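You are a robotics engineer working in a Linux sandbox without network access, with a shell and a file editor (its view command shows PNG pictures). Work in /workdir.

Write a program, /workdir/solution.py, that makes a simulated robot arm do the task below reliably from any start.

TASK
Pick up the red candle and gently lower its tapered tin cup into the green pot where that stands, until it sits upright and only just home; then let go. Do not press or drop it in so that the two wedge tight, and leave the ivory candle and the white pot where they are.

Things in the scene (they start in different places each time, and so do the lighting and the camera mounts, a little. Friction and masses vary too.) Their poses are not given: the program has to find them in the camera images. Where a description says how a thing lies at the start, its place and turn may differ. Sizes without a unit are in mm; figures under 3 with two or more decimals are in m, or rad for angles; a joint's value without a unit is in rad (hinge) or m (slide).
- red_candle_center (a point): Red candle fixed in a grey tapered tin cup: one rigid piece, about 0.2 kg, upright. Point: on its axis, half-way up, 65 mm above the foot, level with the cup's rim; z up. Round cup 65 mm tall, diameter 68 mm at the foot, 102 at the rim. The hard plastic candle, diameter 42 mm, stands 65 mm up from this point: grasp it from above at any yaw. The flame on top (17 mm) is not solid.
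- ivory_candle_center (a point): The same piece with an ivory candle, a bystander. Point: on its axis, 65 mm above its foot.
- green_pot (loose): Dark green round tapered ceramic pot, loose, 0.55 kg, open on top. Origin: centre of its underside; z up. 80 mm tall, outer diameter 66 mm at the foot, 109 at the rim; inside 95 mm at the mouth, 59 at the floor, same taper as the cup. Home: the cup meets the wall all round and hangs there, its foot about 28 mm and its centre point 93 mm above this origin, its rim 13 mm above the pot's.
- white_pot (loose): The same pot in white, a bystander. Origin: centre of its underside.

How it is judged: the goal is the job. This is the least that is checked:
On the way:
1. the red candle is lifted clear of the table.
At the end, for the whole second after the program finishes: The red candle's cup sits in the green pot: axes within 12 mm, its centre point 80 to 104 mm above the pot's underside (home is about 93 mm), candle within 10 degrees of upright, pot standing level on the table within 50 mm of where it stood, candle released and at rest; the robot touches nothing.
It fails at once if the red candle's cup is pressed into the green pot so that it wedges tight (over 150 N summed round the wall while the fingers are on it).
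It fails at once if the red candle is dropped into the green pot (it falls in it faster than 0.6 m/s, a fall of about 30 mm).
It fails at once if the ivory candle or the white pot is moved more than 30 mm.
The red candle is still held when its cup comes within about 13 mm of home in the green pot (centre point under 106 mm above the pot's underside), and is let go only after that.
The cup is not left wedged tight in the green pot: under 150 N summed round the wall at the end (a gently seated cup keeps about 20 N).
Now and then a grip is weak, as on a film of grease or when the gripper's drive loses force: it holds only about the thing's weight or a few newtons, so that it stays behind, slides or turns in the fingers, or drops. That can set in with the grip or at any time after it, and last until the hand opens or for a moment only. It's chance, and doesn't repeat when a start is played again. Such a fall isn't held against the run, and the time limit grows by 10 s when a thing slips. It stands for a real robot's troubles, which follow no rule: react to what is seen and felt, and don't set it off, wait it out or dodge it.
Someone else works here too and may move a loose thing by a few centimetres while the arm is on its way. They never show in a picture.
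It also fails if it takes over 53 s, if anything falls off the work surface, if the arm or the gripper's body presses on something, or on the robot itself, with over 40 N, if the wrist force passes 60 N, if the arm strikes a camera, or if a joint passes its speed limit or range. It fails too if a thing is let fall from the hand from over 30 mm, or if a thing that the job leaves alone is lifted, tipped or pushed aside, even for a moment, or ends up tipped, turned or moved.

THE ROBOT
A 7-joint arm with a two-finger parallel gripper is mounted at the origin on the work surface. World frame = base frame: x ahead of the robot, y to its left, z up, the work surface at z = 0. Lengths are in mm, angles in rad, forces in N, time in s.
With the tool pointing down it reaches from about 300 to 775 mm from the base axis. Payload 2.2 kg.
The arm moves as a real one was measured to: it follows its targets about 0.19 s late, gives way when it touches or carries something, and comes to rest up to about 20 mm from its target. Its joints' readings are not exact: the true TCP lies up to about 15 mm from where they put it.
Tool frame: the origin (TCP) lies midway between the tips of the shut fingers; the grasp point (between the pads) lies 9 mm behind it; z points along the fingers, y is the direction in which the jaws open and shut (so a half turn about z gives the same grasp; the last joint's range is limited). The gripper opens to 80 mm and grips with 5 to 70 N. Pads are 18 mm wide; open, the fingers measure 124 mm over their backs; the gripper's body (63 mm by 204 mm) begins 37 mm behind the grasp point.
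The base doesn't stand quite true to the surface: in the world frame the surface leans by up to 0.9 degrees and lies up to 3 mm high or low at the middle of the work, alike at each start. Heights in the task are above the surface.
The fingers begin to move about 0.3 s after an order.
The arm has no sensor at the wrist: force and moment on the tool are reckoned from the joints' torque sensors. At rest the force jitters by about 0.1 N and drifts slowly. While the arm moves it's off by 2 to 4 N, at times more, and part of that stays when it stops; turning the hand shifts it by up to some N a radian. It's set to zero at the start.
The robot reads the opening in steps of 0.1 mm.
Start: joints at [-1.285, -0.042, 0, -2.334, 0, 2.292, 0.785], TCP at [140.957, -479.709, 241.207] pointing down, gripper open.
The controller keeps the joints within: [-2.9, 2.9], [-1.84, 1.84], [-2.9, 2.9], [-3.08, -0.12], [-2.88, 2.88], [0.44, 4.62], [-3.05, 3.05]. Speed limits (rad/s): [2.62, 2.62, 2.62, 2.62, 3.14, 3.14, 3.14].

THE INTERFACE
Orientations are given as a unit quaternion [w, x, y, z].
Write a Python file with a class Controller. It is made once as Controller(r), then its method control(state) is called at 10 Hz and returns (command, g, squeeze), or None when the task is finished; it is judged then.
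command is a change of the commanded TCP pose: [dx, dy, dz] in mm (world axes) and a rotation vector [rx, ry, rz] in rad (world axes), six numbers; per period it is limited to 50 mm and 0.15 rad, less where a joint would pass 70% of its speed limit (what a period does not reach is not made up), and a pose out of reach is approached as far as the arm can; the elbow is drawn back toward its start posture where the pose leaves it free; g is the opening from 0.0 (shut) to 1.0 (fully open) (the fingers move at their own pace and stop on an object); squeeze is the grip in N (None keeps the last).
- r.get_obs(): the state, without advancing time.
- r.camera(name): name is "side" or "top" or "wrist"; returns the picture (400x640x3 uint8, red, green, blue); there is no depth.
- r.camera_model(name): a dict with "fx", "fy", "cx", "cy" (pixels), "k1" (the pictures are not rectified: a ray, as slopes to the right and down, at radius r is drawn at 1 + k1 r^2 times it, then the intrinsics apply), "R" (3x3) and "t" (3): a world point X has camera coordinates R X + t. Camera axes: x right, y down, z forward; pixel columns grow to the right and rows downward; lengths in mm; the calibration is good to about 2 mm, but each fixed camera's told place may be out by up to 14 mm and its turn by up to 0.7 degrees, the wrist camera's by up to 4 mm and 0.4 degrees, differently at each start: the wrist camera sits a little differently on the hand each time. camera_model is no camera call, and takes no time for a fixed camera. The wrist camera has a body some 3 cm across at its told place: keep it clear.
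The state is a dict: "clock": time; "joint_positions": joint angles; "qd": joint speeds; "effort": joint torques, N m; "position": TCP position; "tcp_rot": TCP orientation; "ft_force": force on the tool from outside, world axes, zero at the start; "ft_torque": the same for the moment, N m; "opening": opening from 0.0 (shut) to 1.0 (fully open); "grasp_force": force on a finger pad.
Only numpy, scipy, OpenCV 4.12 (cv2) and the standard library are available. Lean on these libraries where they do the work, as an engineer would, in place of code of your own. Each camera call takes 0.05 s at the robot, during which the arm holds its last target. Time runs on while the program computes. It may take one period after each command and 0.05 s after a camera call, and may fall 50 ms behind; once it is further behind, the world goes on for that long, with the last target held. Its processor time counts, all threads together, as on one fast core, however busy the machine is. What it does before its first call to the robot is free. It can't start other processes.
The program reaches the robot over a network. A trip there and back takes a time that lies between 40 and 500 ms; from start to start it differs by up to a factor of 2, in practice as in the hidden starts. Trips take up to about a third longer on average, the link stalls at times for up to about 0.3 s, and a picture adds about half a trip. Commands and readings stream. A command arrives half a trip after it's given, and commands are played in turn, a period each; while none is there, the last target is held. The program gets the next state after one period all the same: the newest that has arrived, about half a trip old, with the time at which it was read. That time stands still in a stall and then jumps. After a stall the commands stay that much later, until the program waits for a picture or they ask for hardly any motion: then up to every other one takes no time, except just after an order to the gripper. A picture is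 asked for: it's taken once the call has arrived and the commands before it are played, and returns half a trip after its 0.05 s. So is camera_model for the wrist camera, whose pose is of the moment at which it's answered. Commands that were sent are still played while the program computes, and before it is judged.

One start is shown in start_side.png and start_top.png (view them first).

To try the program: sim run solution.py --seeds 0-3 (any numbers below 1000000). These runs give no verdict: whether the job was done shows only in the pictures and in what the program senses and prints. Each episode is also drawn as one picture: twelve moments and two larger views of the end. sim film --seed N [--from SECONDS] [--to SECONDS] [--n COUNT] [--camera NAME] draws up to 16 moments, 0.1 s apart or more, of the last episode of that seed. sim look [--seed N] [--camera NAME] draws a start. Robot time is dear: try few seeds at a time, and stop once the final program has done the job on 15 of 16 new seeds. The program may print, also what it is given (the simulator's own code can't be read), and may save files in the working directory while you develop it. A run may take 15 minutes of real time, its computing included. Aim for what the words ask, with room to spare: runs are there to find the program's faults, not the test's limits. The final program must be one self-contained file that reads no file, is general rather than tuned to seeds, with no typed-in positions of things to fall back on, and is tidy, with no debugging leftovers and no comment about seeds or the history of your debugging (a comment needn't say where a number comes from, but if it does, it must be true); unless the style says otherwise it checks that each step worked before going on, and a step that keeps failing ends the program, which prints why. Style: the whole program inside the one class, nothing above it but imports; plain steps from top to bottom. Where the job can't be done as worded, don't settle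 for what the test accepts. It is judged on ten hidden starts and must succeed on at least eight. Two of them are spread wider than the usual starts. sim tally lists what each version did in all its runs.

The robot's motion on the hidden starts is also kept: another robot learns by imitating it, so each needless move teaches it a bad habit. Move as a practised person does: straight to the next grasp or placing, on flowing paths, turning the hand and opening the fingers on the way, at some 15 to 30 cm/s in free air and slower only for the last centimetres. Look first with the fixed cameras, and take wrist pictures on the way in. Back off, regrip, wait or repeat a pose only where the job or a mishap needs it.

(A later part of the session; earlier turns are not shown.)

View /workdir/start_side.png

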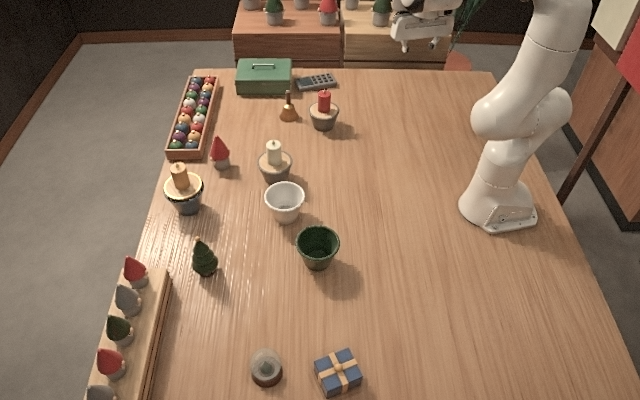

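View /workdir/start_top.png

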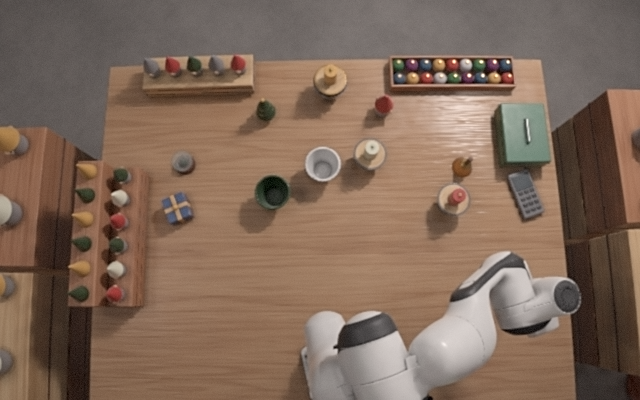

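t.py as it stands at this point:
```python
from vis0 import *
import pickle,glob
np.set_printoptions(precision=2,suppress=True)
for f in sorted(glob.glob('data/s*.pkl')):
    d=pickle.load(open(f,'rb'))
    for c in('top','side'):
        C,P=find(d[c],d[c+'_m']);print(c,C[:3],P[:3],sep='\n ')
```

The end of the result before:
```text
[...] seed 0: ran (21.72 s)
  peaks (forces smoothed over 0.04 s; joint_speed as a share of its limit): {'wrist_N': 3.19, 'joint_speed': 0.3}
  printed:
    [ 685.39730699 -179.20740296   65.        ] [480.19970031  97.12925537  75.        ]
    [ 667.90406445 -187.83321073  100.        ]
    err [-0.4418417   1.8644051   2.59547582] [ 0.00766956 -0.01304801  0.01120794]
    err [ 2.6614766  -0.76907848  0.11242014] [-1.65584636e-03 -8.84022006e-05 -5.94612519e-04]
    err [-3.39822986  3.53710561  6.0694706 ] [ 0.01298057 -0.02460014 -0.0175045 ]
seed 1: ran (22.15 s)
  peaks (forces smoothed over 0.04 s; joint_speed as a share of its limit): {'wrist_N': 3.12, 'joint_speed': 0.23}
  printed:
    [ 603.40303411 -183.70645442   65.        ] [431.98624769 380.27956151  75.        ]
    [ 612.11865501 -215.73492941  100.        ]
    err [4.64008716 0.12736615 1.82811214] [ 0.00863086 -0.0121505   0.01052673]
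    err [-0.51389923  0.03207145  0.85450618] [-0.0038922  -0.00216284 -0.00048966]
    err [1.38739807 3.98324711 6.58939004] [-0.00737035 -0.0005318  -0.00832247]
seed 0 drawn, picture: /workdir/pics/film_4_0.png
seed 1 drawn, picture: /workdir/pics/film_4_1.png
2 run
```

```bash
cd /workdir; cat > t.py <<'E'
import pickle,cv2,numpy as np
np.set_printoptions(precision=1,suppress=True,linewidth=200)
from scipy.spatial.transform import Rotation as Rot
for k in (0,1):
    log,pics=pickle.load(open(f'data/p{k}.pkl','rb'))
    I=[p[1] for p in pics[2:]]; I+= [I[0]*0]*(10-len(I))
    cv2.imwrite(f'm{k}.png',np.vstack([np.hstack(I[i:i+2]) for i in range(0,10,2)])[:,:,::-1])
log,pics=pickle.load(open(f'data/p0.pkl','rb'))
for st,p,q,g in log:
    print('%.2f'%st['clock'],p,st['position']-p,np.degrees((Rot.from_quat(st['tcp_rot'],scalar_first=True)*Rot.from_quat(q).inv()).as_rotvec()),st['ft_force'],'%.1f %.1f'%(st['opening']*80,st['grasp_force']),g)
E
python3 t.py; python3 -c "import matplotlib"
```

View /workdir/m0.png

```text
0.00 [ 143.4 -477.9  237.5] [-2.5 -1.4  0.1] [ 0.   0.  -0.3] [0. 0. 0.] 80.0 0.0 1
0.27 [ 150.7 -473.8  237.3] [-9.9 -5.5  0.3] [ 0.   0.  -1.1] [-0.  -0.2 -0. ] 80.0 0.0 1
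0.40 [ 162.5 -467.3  236.9] [-21.7 -11.9   0.7] [ 0.   0.  -2.3] [-0.  -0.2  0.1] 80.0 0.0 1
0.50 [ 178.2 -458.7  236.4] [-36.6 -20.4   1.2] [ 0.  0. -4.] [-0.7 -0.6 -0.6] 80.0 0.0 1
0.61 [ 197.5 -448.1  235.8] [-50.7 -29.4   1.8] [ 0.   0.  -5.4] [-1.  -0.8 -0.3] 80.0 0.0 1
0.70 [ 219.9 -435.7  235. ] [-63.7 -38.3   2.1] [ 0.1  0.1 -6.7] [-2.3 -0.2 -0.8] 80.0 0.0 1
0.81 [ 245.  -421.9  234.2] [-72.3 -44.8   1.4] [ 0.3  0.2 -7.3] [-1.8 -0.9 -0. ] 80.0 0.0 1
0.91 [ 272.4 -406.7  233.3] [-81.8 -51.2   0.7] [ 0.4  0.4 -8.3] [-1.7 -0.2 -0.8] 80.0 0.0 1
1.01 [ 301.7 -390.6  232.4] [-93.6 -58.3   0.3] [ 0.6  0.5 -9.5] [-2.4 -0.3 -0.7] 80.0 0.0 1
1.10 [ 332.5 -373.6  231.4] [-105.4  -65.     0.5] [  0.6   0.7 -10.6] [-2.7 -0.2 -0.8] 80.0 0.0 1
1.21 [ 364.3 -356.1  230.4] [-110.   -67.     1.2] [  0.6   0.8 -11.1] [-2.5 -0.7 -0.3] 80.0 0.0 1
1.31 [ 396.8 -338.2  229.3] [-114.6  -67.1    2.2] [  0.5   0.9 -11.6] [-3.6  0.3 -0.7] 80.0 0.0 1
1.41 [ 429.4 -320.2  228.3] [-118.8  -64.8    3.4] [  0.3   0.9 -12. ] [-3.3  0.7 -0.3] 80.0 0.0 1
1.51 [ 461.9 -302.4  227.2] [-122.2  -61.8    4.9] [  0.1   0.7 -12.2] [-3.5  0.  -0.6] 80.0 0.0 1
1.61 [ 493.7 -284.8  226.2] [-123.8  -59.2    6.5] [  0.1   0.4 -12.3] [-3.9 -0.4 -1.2] 80.0 0.0 1
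1.70 [ 524.5 -267.9  225.2] [-126.   -58.9    7.8] [  0.1   0.1 -12.5] [-5.4 -0.6 -0.3] 80.0 0.0 1
1.81 [ 553.8 -251.7  224.3] [-121.   -55.9    8.3] [ -0.1  -0.3 -11.9] [-4.7 -0.7 -0.3] 80.0 0.0 1
1.91 [ 581.2 -236.6  223.4] [-116.6  -54.1    8. ] [ -0.4  -0.7 -11.4] [-5.3 -0.5 -1.1] 80.0 0.0 1
2.00 [ 606.4 -222.8  222.6] [-112.7  -52.6    7.4] [ -0.5  -1.1 -11. ] [-6.5 -0.1 -1.8] 80.0 0.0 1
2.11 [ 628.8 -210.4  221.8] [-102.8  -47.     6.3] [-0.4 -1.2 -9.8] [-5.5 -0.2 -1.6] 80.0 0.0 1
2.21 [ 648.  -199.8  221.2] [-93.9 -42.    5.7] [-0.3 -1.2 -8.7] [-8.  -0.2 -0.8] 80.0 0.0 1
2.31 [ 663.8 -191.1  220.7] [-83.3 -36.2   5.1] [-0.2 -1.2 -7.6] [-5.2 -1.6 -0.3] 80.0 0.0 1
2.41 [ 675.5 -184.7  220.3] [-70.8 -29.1   4.5] [-0.2 -1.2 -6.5] [-7.1 -1.6 -0.9] 80.0 0.0 1
2.51 [ 682.9 -180.6  220.1] [-56.3 -20.7   3.7] [-0.  -1.1 -5.3] [-6.7 -2.2 -0.5] 80.0 0.0 1
2.60 [ 685.4 -179.2  220. ] [-41.6 -12.4   2.6] [ 0.1 -1.1 -4.2] [-6.8 -1.6 -1.4] 80.0 0.0 1
2.70 [ 685.4 -179.2  220. ] [-26.   -4.4   1.2] [ 0.1 -1.1 -3. ] [-7.3 -1.9 -1.5] 80.0 0.0 1
2.80 [ 685.4 -179.2  220. ] [-14.3   1.   -0.4] [ 0.2 -1.1 -2. ] [-6.9 -2.2 -0.8] 80.0 0.0 1
2.90 [ 685.4 -179.2  220. ] [-6.6  3.2 -1.9] [ 0.1 -1.  -1.3] [-6.4 -1.6 -0.6] 80.0 0.0 1
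3.01 [ 685.4 -179.2  220. ] [-2.5  2.7 -3.1] [-0.1 -1.  -1. ] [-7.3 -1.3 -1.1] 80.0 0.0 1
3.10 [ 685.4 -179.2  220. ] [-1.5  1.  -3.6] [-0.4 -1.  -0.9] [-6.2 -1.4 -1.2] 80.0 0.0 1
3.21 [ 685.4 -179.2  220. ] [-1.3 -1.1 -3.4] [-0.7 -0.9 -0.8] [-7.  -2.3 -1.1] 80.0 0.0 1
3.31 [ 685.4 -179.2  220. ] [-1.  -1.9 -3.2] [-0.8 -0.9 -0.7] [-7.2 -1.9 -0.5] 80.0 0.0 1
3.41 [ 685.4 -179.2  220. ] [-0.8 -2.  -3.4] [-0.8 -0.9 -0.7] [-7.8 -1.9 -0.4] 80.0 0.0 1
3.51 [ 684.6 -179.6  217.4] [ 0.2 -1.5 -1. ] [-0.9 -0.9 -0.7] [-8.1 -1.4 -0. ] 80.0 0.0 1
3.83 [ 682.7 -180.6  210.6] [ 2.6 -0.3  5.2] [-0.9 -0.8 -0.7] [-8.1 -1.8 -0.8] 80.0 0.0 1
3.92 [ 679.9 -181.9  201. ] [ 5.4  1.1 14.8] [-0.9 -0.8 -0.7] [-8.1 -1.6 -0.7] 80.0 0.0 1
4.03 [ 676.7 -183.5  190. ] [ 8.2  2.  25.1] [-0.9 -0.7 -0.7] [-7.9 -0.7 -0.1] 80.0 0.0 1
4.12 [ 673.4 -185.1  179. ] [10.5  2.4 33.7] [-0.8 -0.5 -0.7] [-6.5 -1.9  0.4] 80.0 0.0 1
4.22 [ 670.6 -186.5  169.4] [10.2  2.6 36.1] [-0.7  0.1 -0.7] [-5.7 -1.9  0.6] 80.0 0.0 1
4.32 [ 668.7 -187.5  162.6] [ 9.5  2.2 33.6] [-0.6  0.4 -0.7] [-7.7 -1.3 -0.8] 80.0 0.0 1
4.42 [ 667.9 -187.8  160. ] [ 7.   0.7 23.2] [-0.6  0.5 -0.6] [-6.6 -1.2 -0.2] 80.0 0.0 1
4.53 [ 667.9 -187.8  160. ] [ 4.1 -0.9 11.9] [-0.5  0.6 -0.6] [-7.4 -2.6  0.6] 80.0 0.0 1
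4.62 [ 667.9 -187.8  160. ] [ 1.7 -2.1  3.3] [-0.5  0.7 -0.6] [-8.1 -2.1 -0.5] 80.0 0.0 1
4.72 [ 667.9 -187.8  160. ] [ 0.3 -2.7 -1.1] [-0.5  0.8 -0.7] [-7.6 -1.6 -0.3] 80.0 0.0 1
4.83 [ 667.9 -187.8  160. ] [-0.  -2.7 -1.9] [-0.4  0.8 -0.7] [-7.3 -2.1 -0.2] 80.0 0.0 1
4.92 [ 667.9 -187.8  160. ] [ 0.3 -2.3 -2. ] [-0.4  0.7 -0.7] [-7.3 -1.9 -0.5] 80.0 0.0 1
5.03 [ 667.9 -187.8  160. ] [ 0.4 -1.9 -2.1] [-0.4  0.7 -0.6] [-7.8 -2.  -0.8] 80.0 0.0 1
5.12 [ 667.9 -187.8  160. ] [ 0.4 -1.8 -2.3] [-0.4  0.7 -0.6] [-7.7 -2.2 -0.6] 80.0 0.0 1
5.22 [ 667.9 -187.8  160. ] [ 0.5 -1.8 -2.5] [-0.4  0.7 -0.6] [-7.9 -2.4 -0.1] 80.0 0.0 1
5.33 [ 667.8 -187.3  160.7] [ 0.6 -2.3 -3.3] [-0.6  0.9 -0.8] [-7.7 -2.3 -0.6] 80.0 0.0 1
5.42 [ 667.6 -186.5  161.9] [ 0.8 -3.3 -4.6] [-0.8  1.3 -1.1] [-7.7 -2.4 -0.3] 80.0 0.0 1
5.53 [ 667.5 -186.   162.6] [ 1.1 -3.7 -5.3] [-0.9  1.5 -1.2] [-7.6 -2.8 -0.4] 80.0 0.0 1
5.62 [ 667.5 -186.   162.6] [ 1.7 -3.4 -5.2] [-0.7  1.3 -1.1] [-8.3 -2.3 -0.4] 80.0 0.0 1
5.72 [ 667.5 -186.   162.6] [ 2.7 -3.  -4.9] [-0.6  1.  -0.9] [-6.9 -2.9 -1. ] 80.0 0.0 1
5.83 [ 667.5 -186.   162.6] [ 3.4 -2.8 -4.6] [-0.4  0.8 -0.7] [-7.7 -1.9 -0.8] 80.0 0.0 1
5.92 [ 667.5 -186.   162.6] [ 3.6 -2.8 -4.6] [-0.4  0.7 -0.7] [-7.3 -2.1 -0.8] 80.0 0.0 1
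6.03 [ 667.5 -186.   162.6] [ 3.6 -2.8 -4.7] [-0.4  0.7 -0.6] [-7.4 -1.9 -0.8] 80.0 0.0 1
6.12 [ 667.5 -186.   162.6] [ 3.6 -2.8 -4.8] [-0.4  0.7 -0.6] [-7.3 -1.8 -1.1] 80.0 0.0 1
6.22 [ 667.5 -186.   162.6] [ 3.7 -2.7 -4.8] [-0.4  0.7 -0.6] [-7.1 -2.  -1.2] 80.0 0.0 1
6.33 [ 667.5 -186.   159.8] [ 3.7 -2.6 -2.1] [-0.4  0.7 -0.6] [-7.1 -1.8 -1.1] 80.0 0.0 1
6.58 [ 667.5 -186.   152.4] [ 3.7 -2.7  5.1] [-0.4  0.8 -0.6] [-7.1 -1.8 -0.8] 80.0 0.0 1
6.68 [ 667.5 -186.   142. ] [ 3.7 -2.7 15.5] [-0.4  0.7 -0.6] [-7.1 -1.6 -0.8] 80.0 0.0 1
6.78 [ 667.5 -186.   130.1] [ 3.5 -2.7 26.5] [-0.4  0.7 -0.6] [-7.8 -1.9 -0.3] 80.0 0.0 1
6.88 [ 667.5 -186.   118.2] [ 2.4 -2.5 35.6] [-0.4  0.6 -0.6] [-7.7 -0.8 -0.1] 80.0 0.0 1
6.98 [ 667.5 -186.   107.8] [ 0.7 -2.  39. ] [-0.5  0.6 -0.6] [-8.1 -1.7 -0. ] 80.0 0.0 1
7.08 [ 667.5 -186.   100.4] [-0.4 -1.6 36.2] [-0.5  0.6 -0.6] [-7.4 -1.6  0.4] 80.0 0.0 1
7.18 [ 667.5 -186.    97.6] [-1.1 -1.4 26.6] [-0.5  0.6 -0.6] [-6.7 -1.4 -0.4] 80.0 0.0 1
7.28 [ 667.5 -186.    97.6] [-1.5 -1.3 14.4] [-0.4  0.7 -0.6] [-6.7 -2.4 -0.3] 80.0 0.0 1
7.38 [ 667.5 -186.    97.6] [-1.9 -1.3  4.5] [-0.4  0.7 -0.6] [-6.7 -2.3 -0.7] 80.0 0.0 1
7.48 [ 667.5 -186.    97.6] [-2.3 -1.2 -1.3] [-0.4  0.8 -0.6] [-6.2 -2.4 -1.1] 80.0 0.0 1
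7.58 [ 667.5 -186.    97.6] [-2.5 -1.2 -2.7] [-0.4  0.8 -0.6] [-6.3 -1.2 -0.3] 80.0 0.0 1
7.68 [ 667.5 -186.    97.6] [-2.3 -1.2 -2.7] [-0.3  0.8 -0.6] [-6.1 -1.  -0. ] 80.0 0.0 1
7.78 [ 667.5 -186.    97.6] [-2.2 -1.1 -2.7] [-0.3  0.8 -0.6] [-5.8 -0.7 -0.5] 80.0 0.0 1
7.88 [ 667.5 -186.    97.6] [-2.2 -1.1 -2.7] [-0.3  0.8 -0.6] [-5.9 -1.  -0.3] 80.0 0.0 1
7.98 [ 667.5 -186.    97.6] [-2.2 -1.1 -2.7] [-0.3  0.8 -0.6] [-5.7 -1.  -0.4] 80.0 0.0 1
8.08 [ 668.2 -186.2   97.6] [-2.9 -0.9 -2.7] [-0.3  0.8 -0.6] [-5.7 -0.9 -0.3] 80.0 0.0 1
8.18 [ 669.4 -186.5   97.7] [-4.2 -0.5 -2.8] [-0.3  0.8 -0.6] [-5.7 -1.  -0.3] 80.0 0.0 1
8.28 [ 670.1 -186.7   97.7] [-4.9 -0.3 -2.9] [-0.3  0.8 -0.6] [-5.9 -1.  -0.1] 80.0 0.0 1
8.38 [ 670.1 -186.7   97.7] [-4.9 -0.4 -2.9] [-0.3  0.8 -0.6] [-6.  -1.2 -0.1] 80.0 0.0 1
8.48 [ 670.1 -186.7   97.7] [-4.9 -0.4 -2.9] [-0.3  0.8 -0.6] [-6.  -1.3  0. ] 80.0 0.0 1
8.58 [ 670.1 -186.7   97.7] [-4.7 -0.4 -2.7] [-0.3  0.8 -0.6] [-6.2 -1.1 -0.2] 80.0 0.0 1
8.68 [ 670.1 -186.7   97.7] [-4.5 -0.5 -2.5] [-0.4  0.7 -0.6] [-6.5 -1.3 -0.3] 80.0 0.0 1
8.78 [ 670.1 -186.7   97.7] [-4.5 -0.5 -2.5] [-0.4  0.7 -0.6] [-6.4 -1.3 -0.3] 80.0 0.0 1
8.88 [ 670.1 -186.7   97.7] [-4.5 -0.5 -2.5] [-0.4  0.7 -0.6] [-6.5 -1.3 -0.3] 80.0 0.0 1
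8.98 [ 670.1 -186.7   97.7] [-4.5 -0.5 -2.5] [-0.4  0.7 -0.6] [-6.6 -1.4 -0.1] 80.0 0.0 1
9.07 [ 670.1 -186.7   97.7] [-4.5 -0.5 -2.5] [-0.4  0.7 -0.6] [-6.7 -1.6 -0.2] 80.0 0.0 0
9.35 [ 670.1 -186.7   97.7] [-4.5 -0.5 -2.5] [-0.4  0.7 -0.6] [-6.5 -1.5 -0.1] 80.0 0.0 0
9.45 [ 670.1 -186.7   97.7] [-4.5 -0.5 -2.5] [-0.4  0.7 -0.6] [-6.7 -1.5 -0.2] 80.0 0.0 0
9.55 [ 670.1 -186.7   97.7] [-4.5 -0.5 -2.5] [-0.4  0.7 -0.6] [-6.6 -1.6 -0.2] 80.0 0.0 0
9.64 [ 670.1 -186.7   97.7] [-4.5 -0.6 -2.5] [-0.4  0.7 -0.6] [-6.6 -1.7 -0.2] 77.8 0.0 0
9.75 [ 670.1 -186.7   97.7] [-4.5 -0.5 -2.5] [-0.4  0.7 -0.6] [-6.7 -1.8 -0.2] 68.4 0.0 0
9.84 [ 670.1 -186.7   97.7] [-4.5 -0.5 -2.5] [-0.4  0.7 -0.6] [-6.6 -1.8 -0.1] 59.5 0.0 0
9.94 [ 670.1 -186.7   97.7] [-4.5 -0.5 -2.5] [-0.4  0.7 -0.6] [-6.5 -1.6 -0.1] 49.5 0.2 0
10.05 [ 670.1 -186.7   97.7] [-4.3  0.1 -2.4] [-0.3  0.7 -0.6] [-7.5 -1.3 -0.2] 38.7 0.3 0
10.14 [ 670.1 -186.7   97.7] [-4.2  0.2 -2.4] [-0.3  0.7 -0.6] [-6.6 -1.4 -0.4] 35.8 26.7 0
10.24 [ 670.1 -186.7   97.7] [-4.2  0.2 -2.4] [-0.3  0.7 -0.6] [-6.6 -1.4 -0.3] 35.7 26.8 0
10.34 [ 670.1 -186.7   97.7] [-4.2  0.2 -2.4] [-0.3  0.7 -0.6] [-6.7 -1.5 -0.3] 35.7 26.8 0
10.45 [ 670.1 -186.7   97.7] [-4.2  0.2 -2.4] [-0.3  0.7 -0.6] [-6.7 -1.4 -0.3] 35.8 26.8 0
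10.54 [ 670.1 -186.7   97.7] [-4.2  0.2 -2.4] [-0.3  0.7 -0.6] [-6.8 -1.4 -0.2] 35.8 26.8 0
10.65 [ 670.1 -186.7   97.7] [-4.2  0.2 -2.4] [-0.3  0.7 -0.6] [-6.8 -1.3 -0. ] 35.8 26.8 0
10.75 [ 670.1 -186.7  100.9] [-4.2  0.2 -5.6] [-0.3  0.7 -0.6] [-7.  -1.3  0. ] 35.8 26.8 0
11.06 [ 670.1 -186.7  109.6] [ -4.2   0.2 -14.3] [-0.3  0.7 -0.6] [-7.  -1.4  0.2] 35.8 26.9 0
11.16 [ 670.1 -186.7  122.7] [ -4.2   0.2 -27.4] [-0.3  0.7 -0.6] [-7.3 -1.3 -0.8] 35.8 26.9 0
11.27 [ 670.1 -186.7  139.2] [ -3.9  -0.1 -43.5] [-0.4  0.7 -0.6] [-8.  -1.7 -2.8] 35.8 26.8 0
11.37 [ 670.1 -186.7  157.9] [ -2.3  -1.  -60. ] [-0.4  0.4 -0.6] [-8.6 -2.1 -3.6] 35.8 26.8 0
11.46 [ 670.1 -186.7  177.7] [  0.4  -2.  -73.5] [-0.6 -0.1 -0.6] [-6.6 -2.4 -4.8] 35.8 26.8 0
11.57 [ 670.1 -186.7  197.5] [  2.5  -2.9 -79.3] [-0.7 -0.3 -0.6] [-6.9 -1.8 -5.4] 35.8 26.8 0
11.67 [ 670.1 -186.7  216.2] [  3.7  -3.4 -79.4] [-0.8 -0.3 -0.7] [-6.9 -2.3 -4.7] 35.8 26.8 0
11.77 [ 670.1 -186.7  232.7] [  4.3  -3.5 -74.1] [-0.8 -0.3 -0.7] [-7.3 -1.5 -4.1] 35.8 26.8 0
11.87 [ 670.1 -186.7  245.9] [  4.2  -3.5 -64.9] [-0.8 -0.4 -0.7] [-7.7 -1.3 -4.5] 35.8 26.8 0
11.97 [ 670.1 -186.7  254.6] [  3.8  -3.4 -52.7] [-0.9 -0.4 -0.7] [-7.5 -2.1 -3.7] 35.8 26.8 0
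12.07 [ 670.1 -186.7  257.7] [  3.2  -3.2 -37.8] [-0.9 -0.4 -0.7] [-6.5 -2.2 -3.1] 35.8 26.8 0
12.17 [ 670.1 -186.7  257.7] [  2.7  -3.  -23.5] [-0.9 -0.4 -0.7] [-7.9 -2.1 -3.9] 35.8 26.8 0
12.27 [ 670.1 -186.7  257.7] [  2.5  -2.9 -13.7] [-0.9 -0.5 -0.7] [-9.  -1.2 -3. ] 35.8 26.8 0
12.37 [ 670.1 -186.7  257.7] [ 2.4 -2.9 -9.1] [-0.9 -0.5 -0.7] [-7.9 -1.4 -1.4] 35.8 26.8 0
12.47 [ 670.1 -186.7  257.7] [ 2.3 -2.8 -8.6] [-0.9 -0.5 -0.7] [-7.9 -1.7 -3.3] 35.8 26.8 0
12.57 [ 670.1 -186.7  257.7] [ 2.1 -2.8 -8.6] [-0.9 -0.5 -0.7] [-7.3 -1.6 -2.8] 35.8 26.8 0
12.66 [ 670.1 -186.7  257.7] [ 2.1 -2.9 -8.7] [-0.9 -0.4 -0.7] [-7.2 -1.6 -2.7] 35.8 26.8 0
12.77 [ 669.1 -185.2  257.7] [ 3.1 -4.4 -8.7] [-0.9 -0.5 -0.9] [-7.1 -1.5 -2.7] 35.8 26.8 0
13.03 [ 666.2 -180.9  257.7] [ 6.  -8.7 -8.6] [-0.9 -0.5 -1.4] [-7.  -1.7 -2.7] 35.8 26.8 0
13.12 [ 661.6 -174.   257.6] [ 10.6 -15.5  -8.6] [-0.9 -0.5 -2.2] [-7.1 -1.8 -2.5] 35.8 26.8 0
13.22 [ 655.6 -165.   257.5] [ 16.8 -23.8  -8.5] [-0.9 -0.5 -3.2] [-7.2 -2.7 -2.8] 35.8 26.8 0
13.32 [ 648.3 -154.1  257.4] [ 24.5 -32.5  -8.6] [-0.8 -0.5 -4.1] [-8.6 -3.7 -2.2] 35.8 26.8 0
13.43 [ 639.9 -141.6  257.3] [ 31.6 -40.1  -9.9] [-0.7 -0.3 -4.9] [-7.9 -2.  -3. ] 35.8 26.8 0
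13.52 [ 630.7 -127.8  257.1] [ 37.2 -46.7 -11.1] [-0.6  0.1 -5.7] [-7.3 -2.5 -2.6] 35.8 26.8 0
13.62 [ 620.9 -113.1  257. ] [ 40.3 -50.  -11.4] [-0.5  0.7 -6.2] [-6.4 -4.7 -3.8] 35.8 26.8 0
13.72 [610.6 -97.8 256.9] [ 43.4 -52.6 -10.7] [-0.3  0.9 -6.7] [-6.1 -2.4 -3.4] 35.8 26.8 0
13.82 [600.2 -82.2 256.7] [ 45.8 -53.9  -9.7] [-0.1  0.9 -7. ] [-7.8 -3.  -3.4] 35.8 26.8 0
13.93 [589.7 -66.6 256.6] [ 47.1 -54.3  -9. ] [ 0.   1.  -7.2] [-8.3 -4.1 -2.9] 35.8 26.8 0
14.02 [579.5 -51.3 256.4] [ 48.1 -55.   -8.5] [ 0.1  1.  -7.4] [-7.3 -3.5 -4. ] 35.8 26.8 0
14.12 [569.7 -36.6 256.3] [ 47.4 -53.4  -8.4] [ 0.2  1.1 -7.3] [-7.7 -3.6 -2.6] 35.8 26.8 0
14.22 [560.5 -22.8 256.1] [ 44.8 -49.5  -8.2] [ 0.2  1.2 -6.9] [-8.9 -2.8 -1.7] 35.8 26.8 0
14.32 [552.1 -10.3 256. ] [ 43.1 -47.3  -8.1] [ 0.2  1.2 -6.7] [-8.1 -4.2 -2.1] 35.8 26.8 0
14.43 [544.8   0.6 255.9] [ 38.8 -41.7  -8. ] [ 0.2  1.3 -6.1] [-9.  -4.6 -2.6] 35.8 26.8 0
14.53 [538.7   9.6 255.8] [ 34.6 -36.5  -7.8] [ 0.1  1.4 -5.5] [-8.7 -4.1 -2.3] 35.8 26.8 0
14.62 [534.2  16.5 255.8] [ 29.7 -30.5  -7.7] [-0.   1.4 -4.7] [-8.8 -4.6 -2.9] 35.8 26.8 0
14.72 [531.3  20.8 255.7] [ 24.  -23.6  -7.5] [-0.1  1.4 -3.8] [-9.1 -5.  -2.5] 35.8 26.8 0
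14.82 [530.2  22.3 255.7] [ 17.7 -15.8  -7.4] [-0.3  1.5 -2.8] [-8.6 -4.8 -2.4] 35.8 26.8 0
14.93 [530.2  22.3 255.7] [11.8 -8.7 -7.3] [-0.4  1.5 -1.9] [-8.6 -4.7 -3.2] 35.8 26.8 0
15.03 [530.2  22.3 255.7] [ 7.5 -4.1 -7.1] [-0.5  1.5 -1.3] [-9.  -4.3 -2.5] 35.8 26.8 0
15.12 [530.2  22.3 255.7] [ 5.1 -2.  -7. ] [-0.5  1.5 -1. ] [-9.6 -4.8 -1.9] 35.8 26.8 0
15.22 [530.2  22.3 255.7] [ 4.  -1.4 -6.9] [-0.5  1.4 -0.8] [-9.3 -5.6 -1.7] 35.8 26.8 0
15.32 [530.2  22.3 255.7] [ 3.8 -1.4 -6.9] [-0.5  1.4 -0.8] [-8.9 -5.7 -2. ] 35.8 26.8 0
15.43 [528.1  25.5 255.7] [ 5.9 -4.9 -7. ] [-0.5  1.4 -0.8] [-8.9 -5.9 -2.2] 35.8 26.8 0
15.69 [522.4  34.  255.6] [ 11.6 -13.6  -7. ] [-0.6  1.4 -0.7] [-8.8 -5.8 -2.5] 35.8 26.8 0
15.79 [514.4  46.  255.5] [ 19.5 -25.2  -7. ] [-0.6  1.4 -0.7] [-8.8 -5.5 -2.9] 35.8 26.8 0
15.89 [505.2  59.7 255.4] [ 27.6 -36.7  -7.4] [-0.6  1.5 -0.5] [-9.1 -5.3 -2.4] 35.8 26.8 0
15.99 [496.   73.5 255.2] [ 33.6 -44.6  -8.1] [-0.6  1.5  0.1] [-8.9 -5.9 -2.5] 35.8 26.8 0
16.09 [488.   85.4 255.1] [ 35.8 -46.5  -8.7] [-0.5  1.6  0.6] [-8.8 -5.  -2.9] 35.8 26.8 0
16.19 [482.4  93.9 255. ] [ 33.5 -41.4  -8.9] [-0.5  1.7  0.9] [-7.5 -6.4 -2.7] 35.8 26.8 0
16.28 [480.2  97.1 255. ] [ 27.3 -30.7  -8.5] [-0.5  1.7  1. ] [-9.8 -4.8 -3.1] 35.8 26.8 0
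16.39 [480.2  97.1 255. ] [ 17.4 -15.6  -7.8] [-0.6  1.7  1.1] [-8.9 -5.2 -3.2] 35.8 26.8 0
16.49 [480.2  97.1 255. ] [ 9.9 -5.9 -7. ] [-0.7  1.6  1.2] [-8.7 -4.2 -3.6] 35.8 26.8 0
16.59 [480.2  97.1 255. ] [ 5.3 -1.6 -6.3] [-0.8  1.5  1.2] [-9.2 -4.2 -2.6] 35.8 26.8 0
16.69 [480.2  97.1 255. ] [ 3.5 -1.5 -5.9] [-0.8  1.4  1.2] [-9.6 -4.8 -3. ] 35.8 26.8 0
16.79 [480.2  97.1 255. ] [ 3.2 -1.9 -5.9] [-0.8  1.4  1.2] [-9.  -4.6 -3.8] 35.8 26.8 0
16.89 [480.2  97.1 255. ] [ 3.2 -2.5 -6.1] [-0.8  1.4  1.1] [-8.3 -5.1 -2.8] 35.8 26.8 0
16.98 [480.2  97.1 255. ] [ 3.3 -3.2 -6.1] [-0.8  1.4  1.1] [-8.5 -5.5 -3. ] 35.8 26.8 0
17.09 [480.2  97.1 255. ] [ 3.4 -3.5 -6.1] [-0.8  1.4  1. ] [-8.6 -5.1 -2.1] 35.8 26.8 0
17.19 [479.3  98.  256.6] [ 4.3 -4.5 -7.6] [-0.9  1.8  1.3] [-8.6 -5.  -2.4] 35.8 26.8 0
17.28 [477.7  99.7 259.5] [  5.9  -6.  -10.6] [-1.3  2.5  1.8] [-8.5 -5.2 -2.6] 35.8 26.8 0
17.39 [476.8 100.7 261.1] [  6.7  -6.8 -12.1] [-1.5  2.8  2. ] [-8.5 -5.7 -2.6] 35.8 26.8 0
17.49 [476.8 100.7 261.1] [  7.   -6.5 -12. ] [-1.4  2.7  2. ] [-9.  -6.8 -3.2] 35.8 26.8 0
17.59 [476.8 100.7 261.1] [  7.4  -5.6 -11.6] [-1.3  2.4  1.7] [-9.7 -5.7 -4.6] 35.8 26.8 0
17.69 [476.8 100.7 261.1] [  7.   -4.2 -10.2] [-1.1  2.   1.4] [-9.7 -4.9 -3.6] 35.8 26.8 0
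17.79 [476.8 100.7 261.1] [ 5.8 -3.2 -8.3] [-1.   1.7  1.3] [-9.5 -4.  -2.6] 35.8 26.8 0
17.88 [476.8 100.7 261.1] [ 4.8 -2.9 -7.1] [-1.   1.5  1.2] [-9.1 -4.3 -3.6] 35.8 26.8 0
17.99 [476.8 100.7 261.1] [ 4.2 -3.1 -6.3] [-0.9  1.4  1.2] [-8.3 -4.7 -2.4] 35.8 26.8 0
18.08 [476.8 100.7 261.1] [ 4.  -3.3 -6.3] [-0.9  1.4  1.2] [-7.8 -4.5 -2.4] 35.8 26.8 0
18.18 [476.8 100.7 258.7] [ 3.9 -3.5 -4.1] [-0.9  1.4  1.1] [-7.9 -4.5 -2.9] 35.8 26.8 0
18.52 [476.8 100.7 252.5] [ 3.8 -3.4  2. ] [-0.9  1.4  1.1] [-8.  -5.2 -2.4] 35.8 26.8 0
18.62 [476.8 100.7 243.7] [ 3.8 -3.4 10.7] [-0.9  1.4  1.1] [-8.3 -4.8 -2.8] 35.8 26.8 0
18.73 [476.8 100.7 233.6] [ 3.6 -3.4 19.6] [-0.8  1.3  1.1] [-9.2 -5.1 -2.8] 35.8 26.8 0
18.82 [476.8 100.7 223.5] [ 2.5 -3.6 26.6] [-0.8  1.1  1.1] [-9.  -4.6 -2.2] 35.8 26.8 0
18.93 [476.8 100.7 214.7] [ 1.  -3.8 29.6] [-0.7  0.9  1.1] [-7.7 -5.5 -1.7] 35.8 26.8 0
19.02 [476.8 100.7 208.4] [-0.4 -3.9 27.3] [-0.7  0.8  1.1] [-7.9 -5.1 -1.7] 35.8 26.8 0
19.12 [476.8 100.7 206.1] [-1.2 -3.9 19.6] [-0.6  0.8  1.1] [-9.2 -4.5 -2. ] 35.8 26.8 0
19.23 [476.8 100.7 206.1] [-1.5 -3.8  9.7] [-0.5  0.9  1. ] [-8.1 -4.2 -2.5] 35.8 26.8 0
19.32 [476.8 100.7 206.1] [-1.5 -3.7  2.2] [-0.5  1.   1. ] [-9.9 -5.3 -3.1] 35.8 26.8 0
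19.43 [476.8 100.7 206.1] [-1.3 -3.7 -3.1] [-0.5  1.2  1. ] [-8.7 -4.9 -3. ] 35.8 26.8 0
19.52 [476.8 100.7 206.1] [-1.1 -3.7 -4.8] [-0.5  1.2  1. ] [-8.2 -4.5 -2.4] 35.8 26.8 0
19.62 [476.8 100.7 206.1] [-1.1 -3.7 -4.7] [-0.5  1.2  1. ] [-7.8 -4.1 -1.9] 35.8 26.8 0
19.73 [476.8 100.7 206.1] [-1.  -3.6 -4.7] [-0.5  1.2  1. ] [-8.  -4.1 -1.5] 35.8 26.8 0
19.82 [476.8 100.7 206.1] [-1.  -3.5 -4.7] [-0.5  1.2  1. ] [-8.1 -4.2 -1.6] 35.8 26.8 0
19.93 [476.8 100.7 206.1] [-1.  -3.5 -4.7] [-0.5  1.2  1. ] [-8.  -4.2 -1.6] 35.8 26.8 0
Traceback (most recent call last):
  File "<string>", line 1, in <module>
    import matplotlib
ModuleNotFoundError: No module named 'matplotlib'
```

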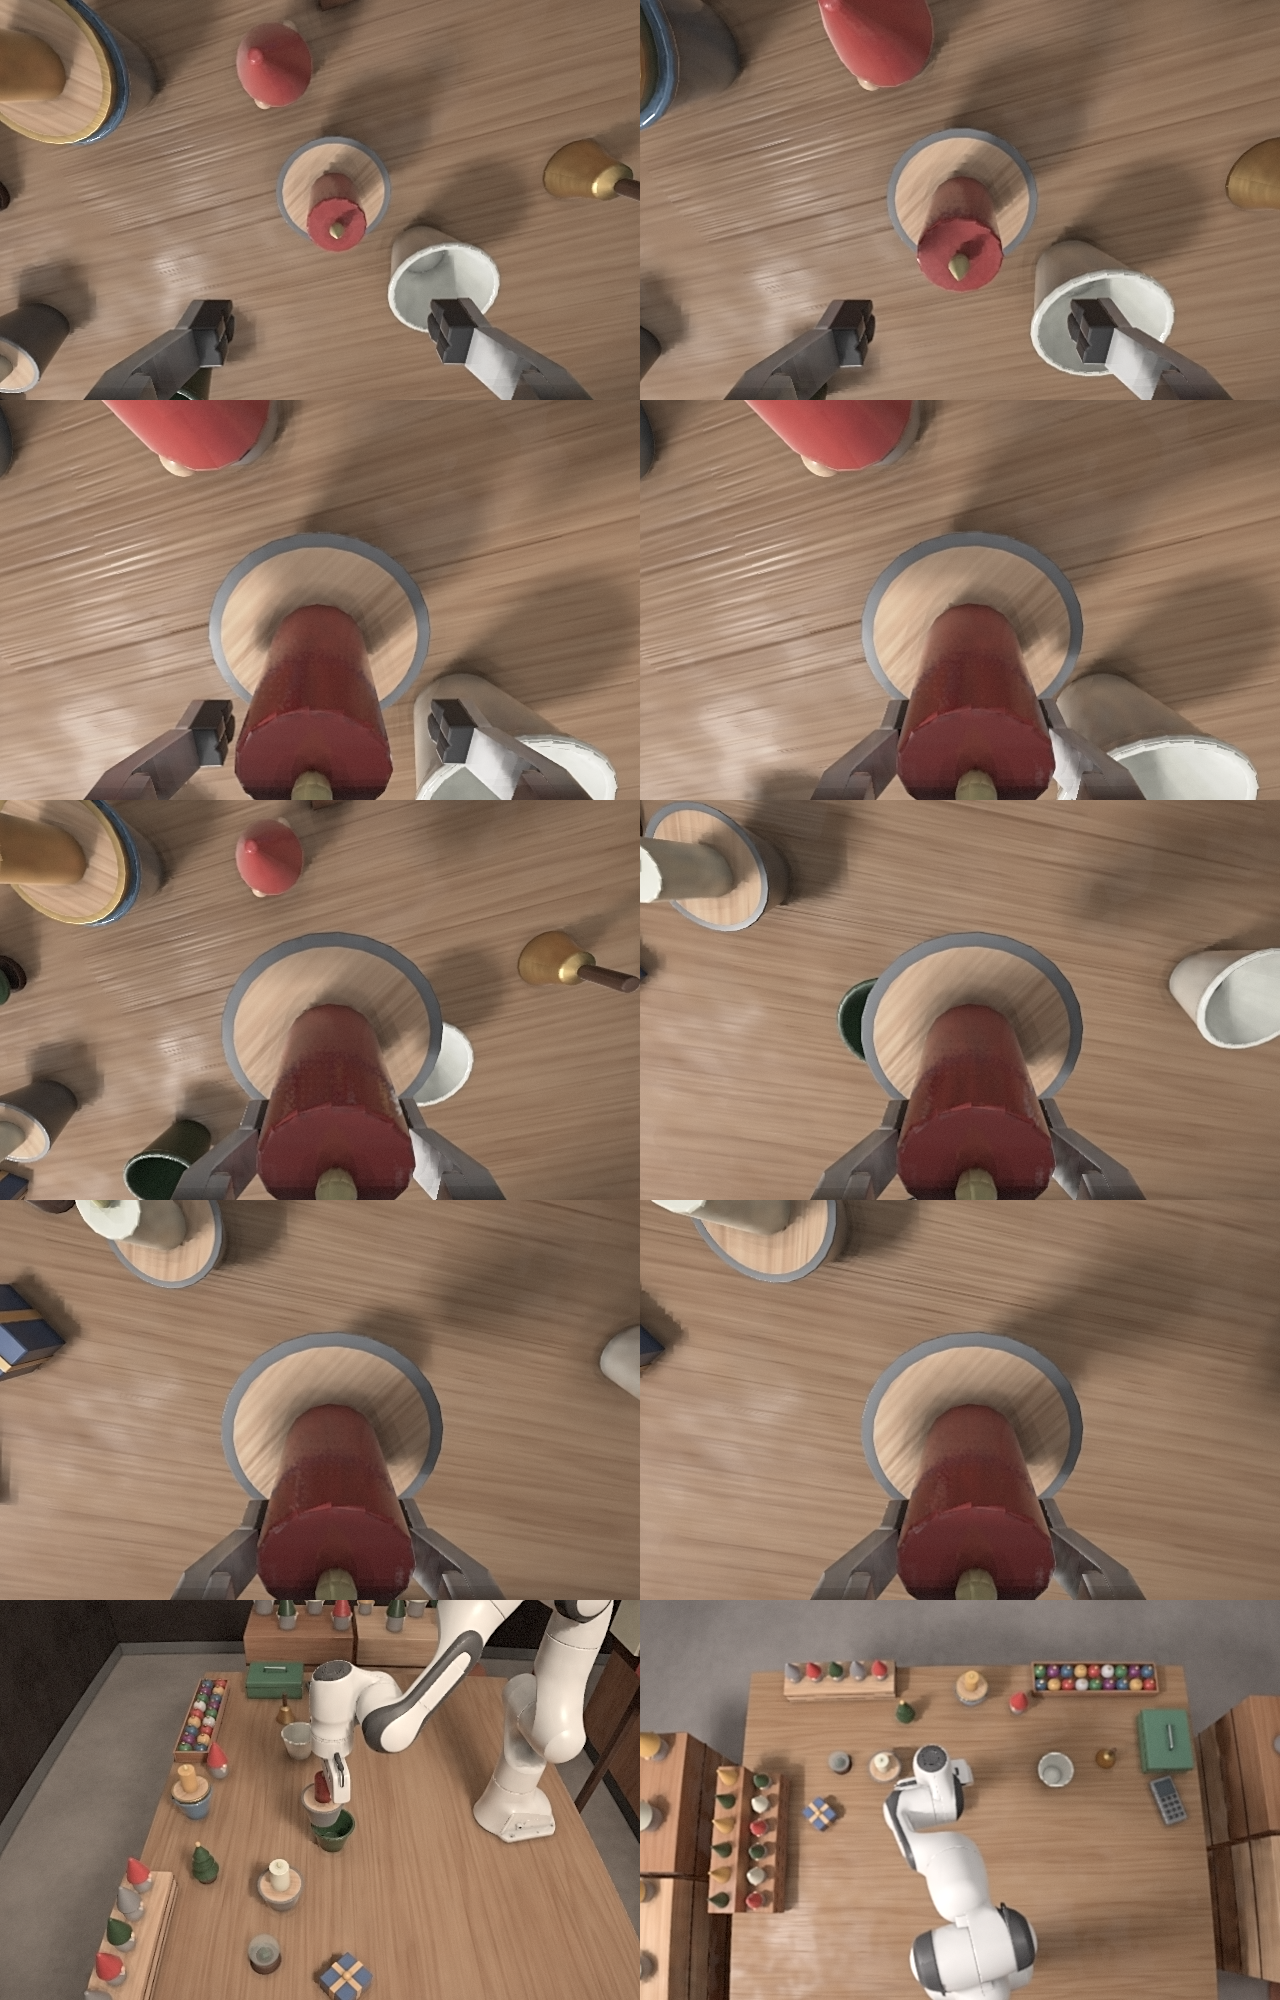

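View /workdir/m1.png

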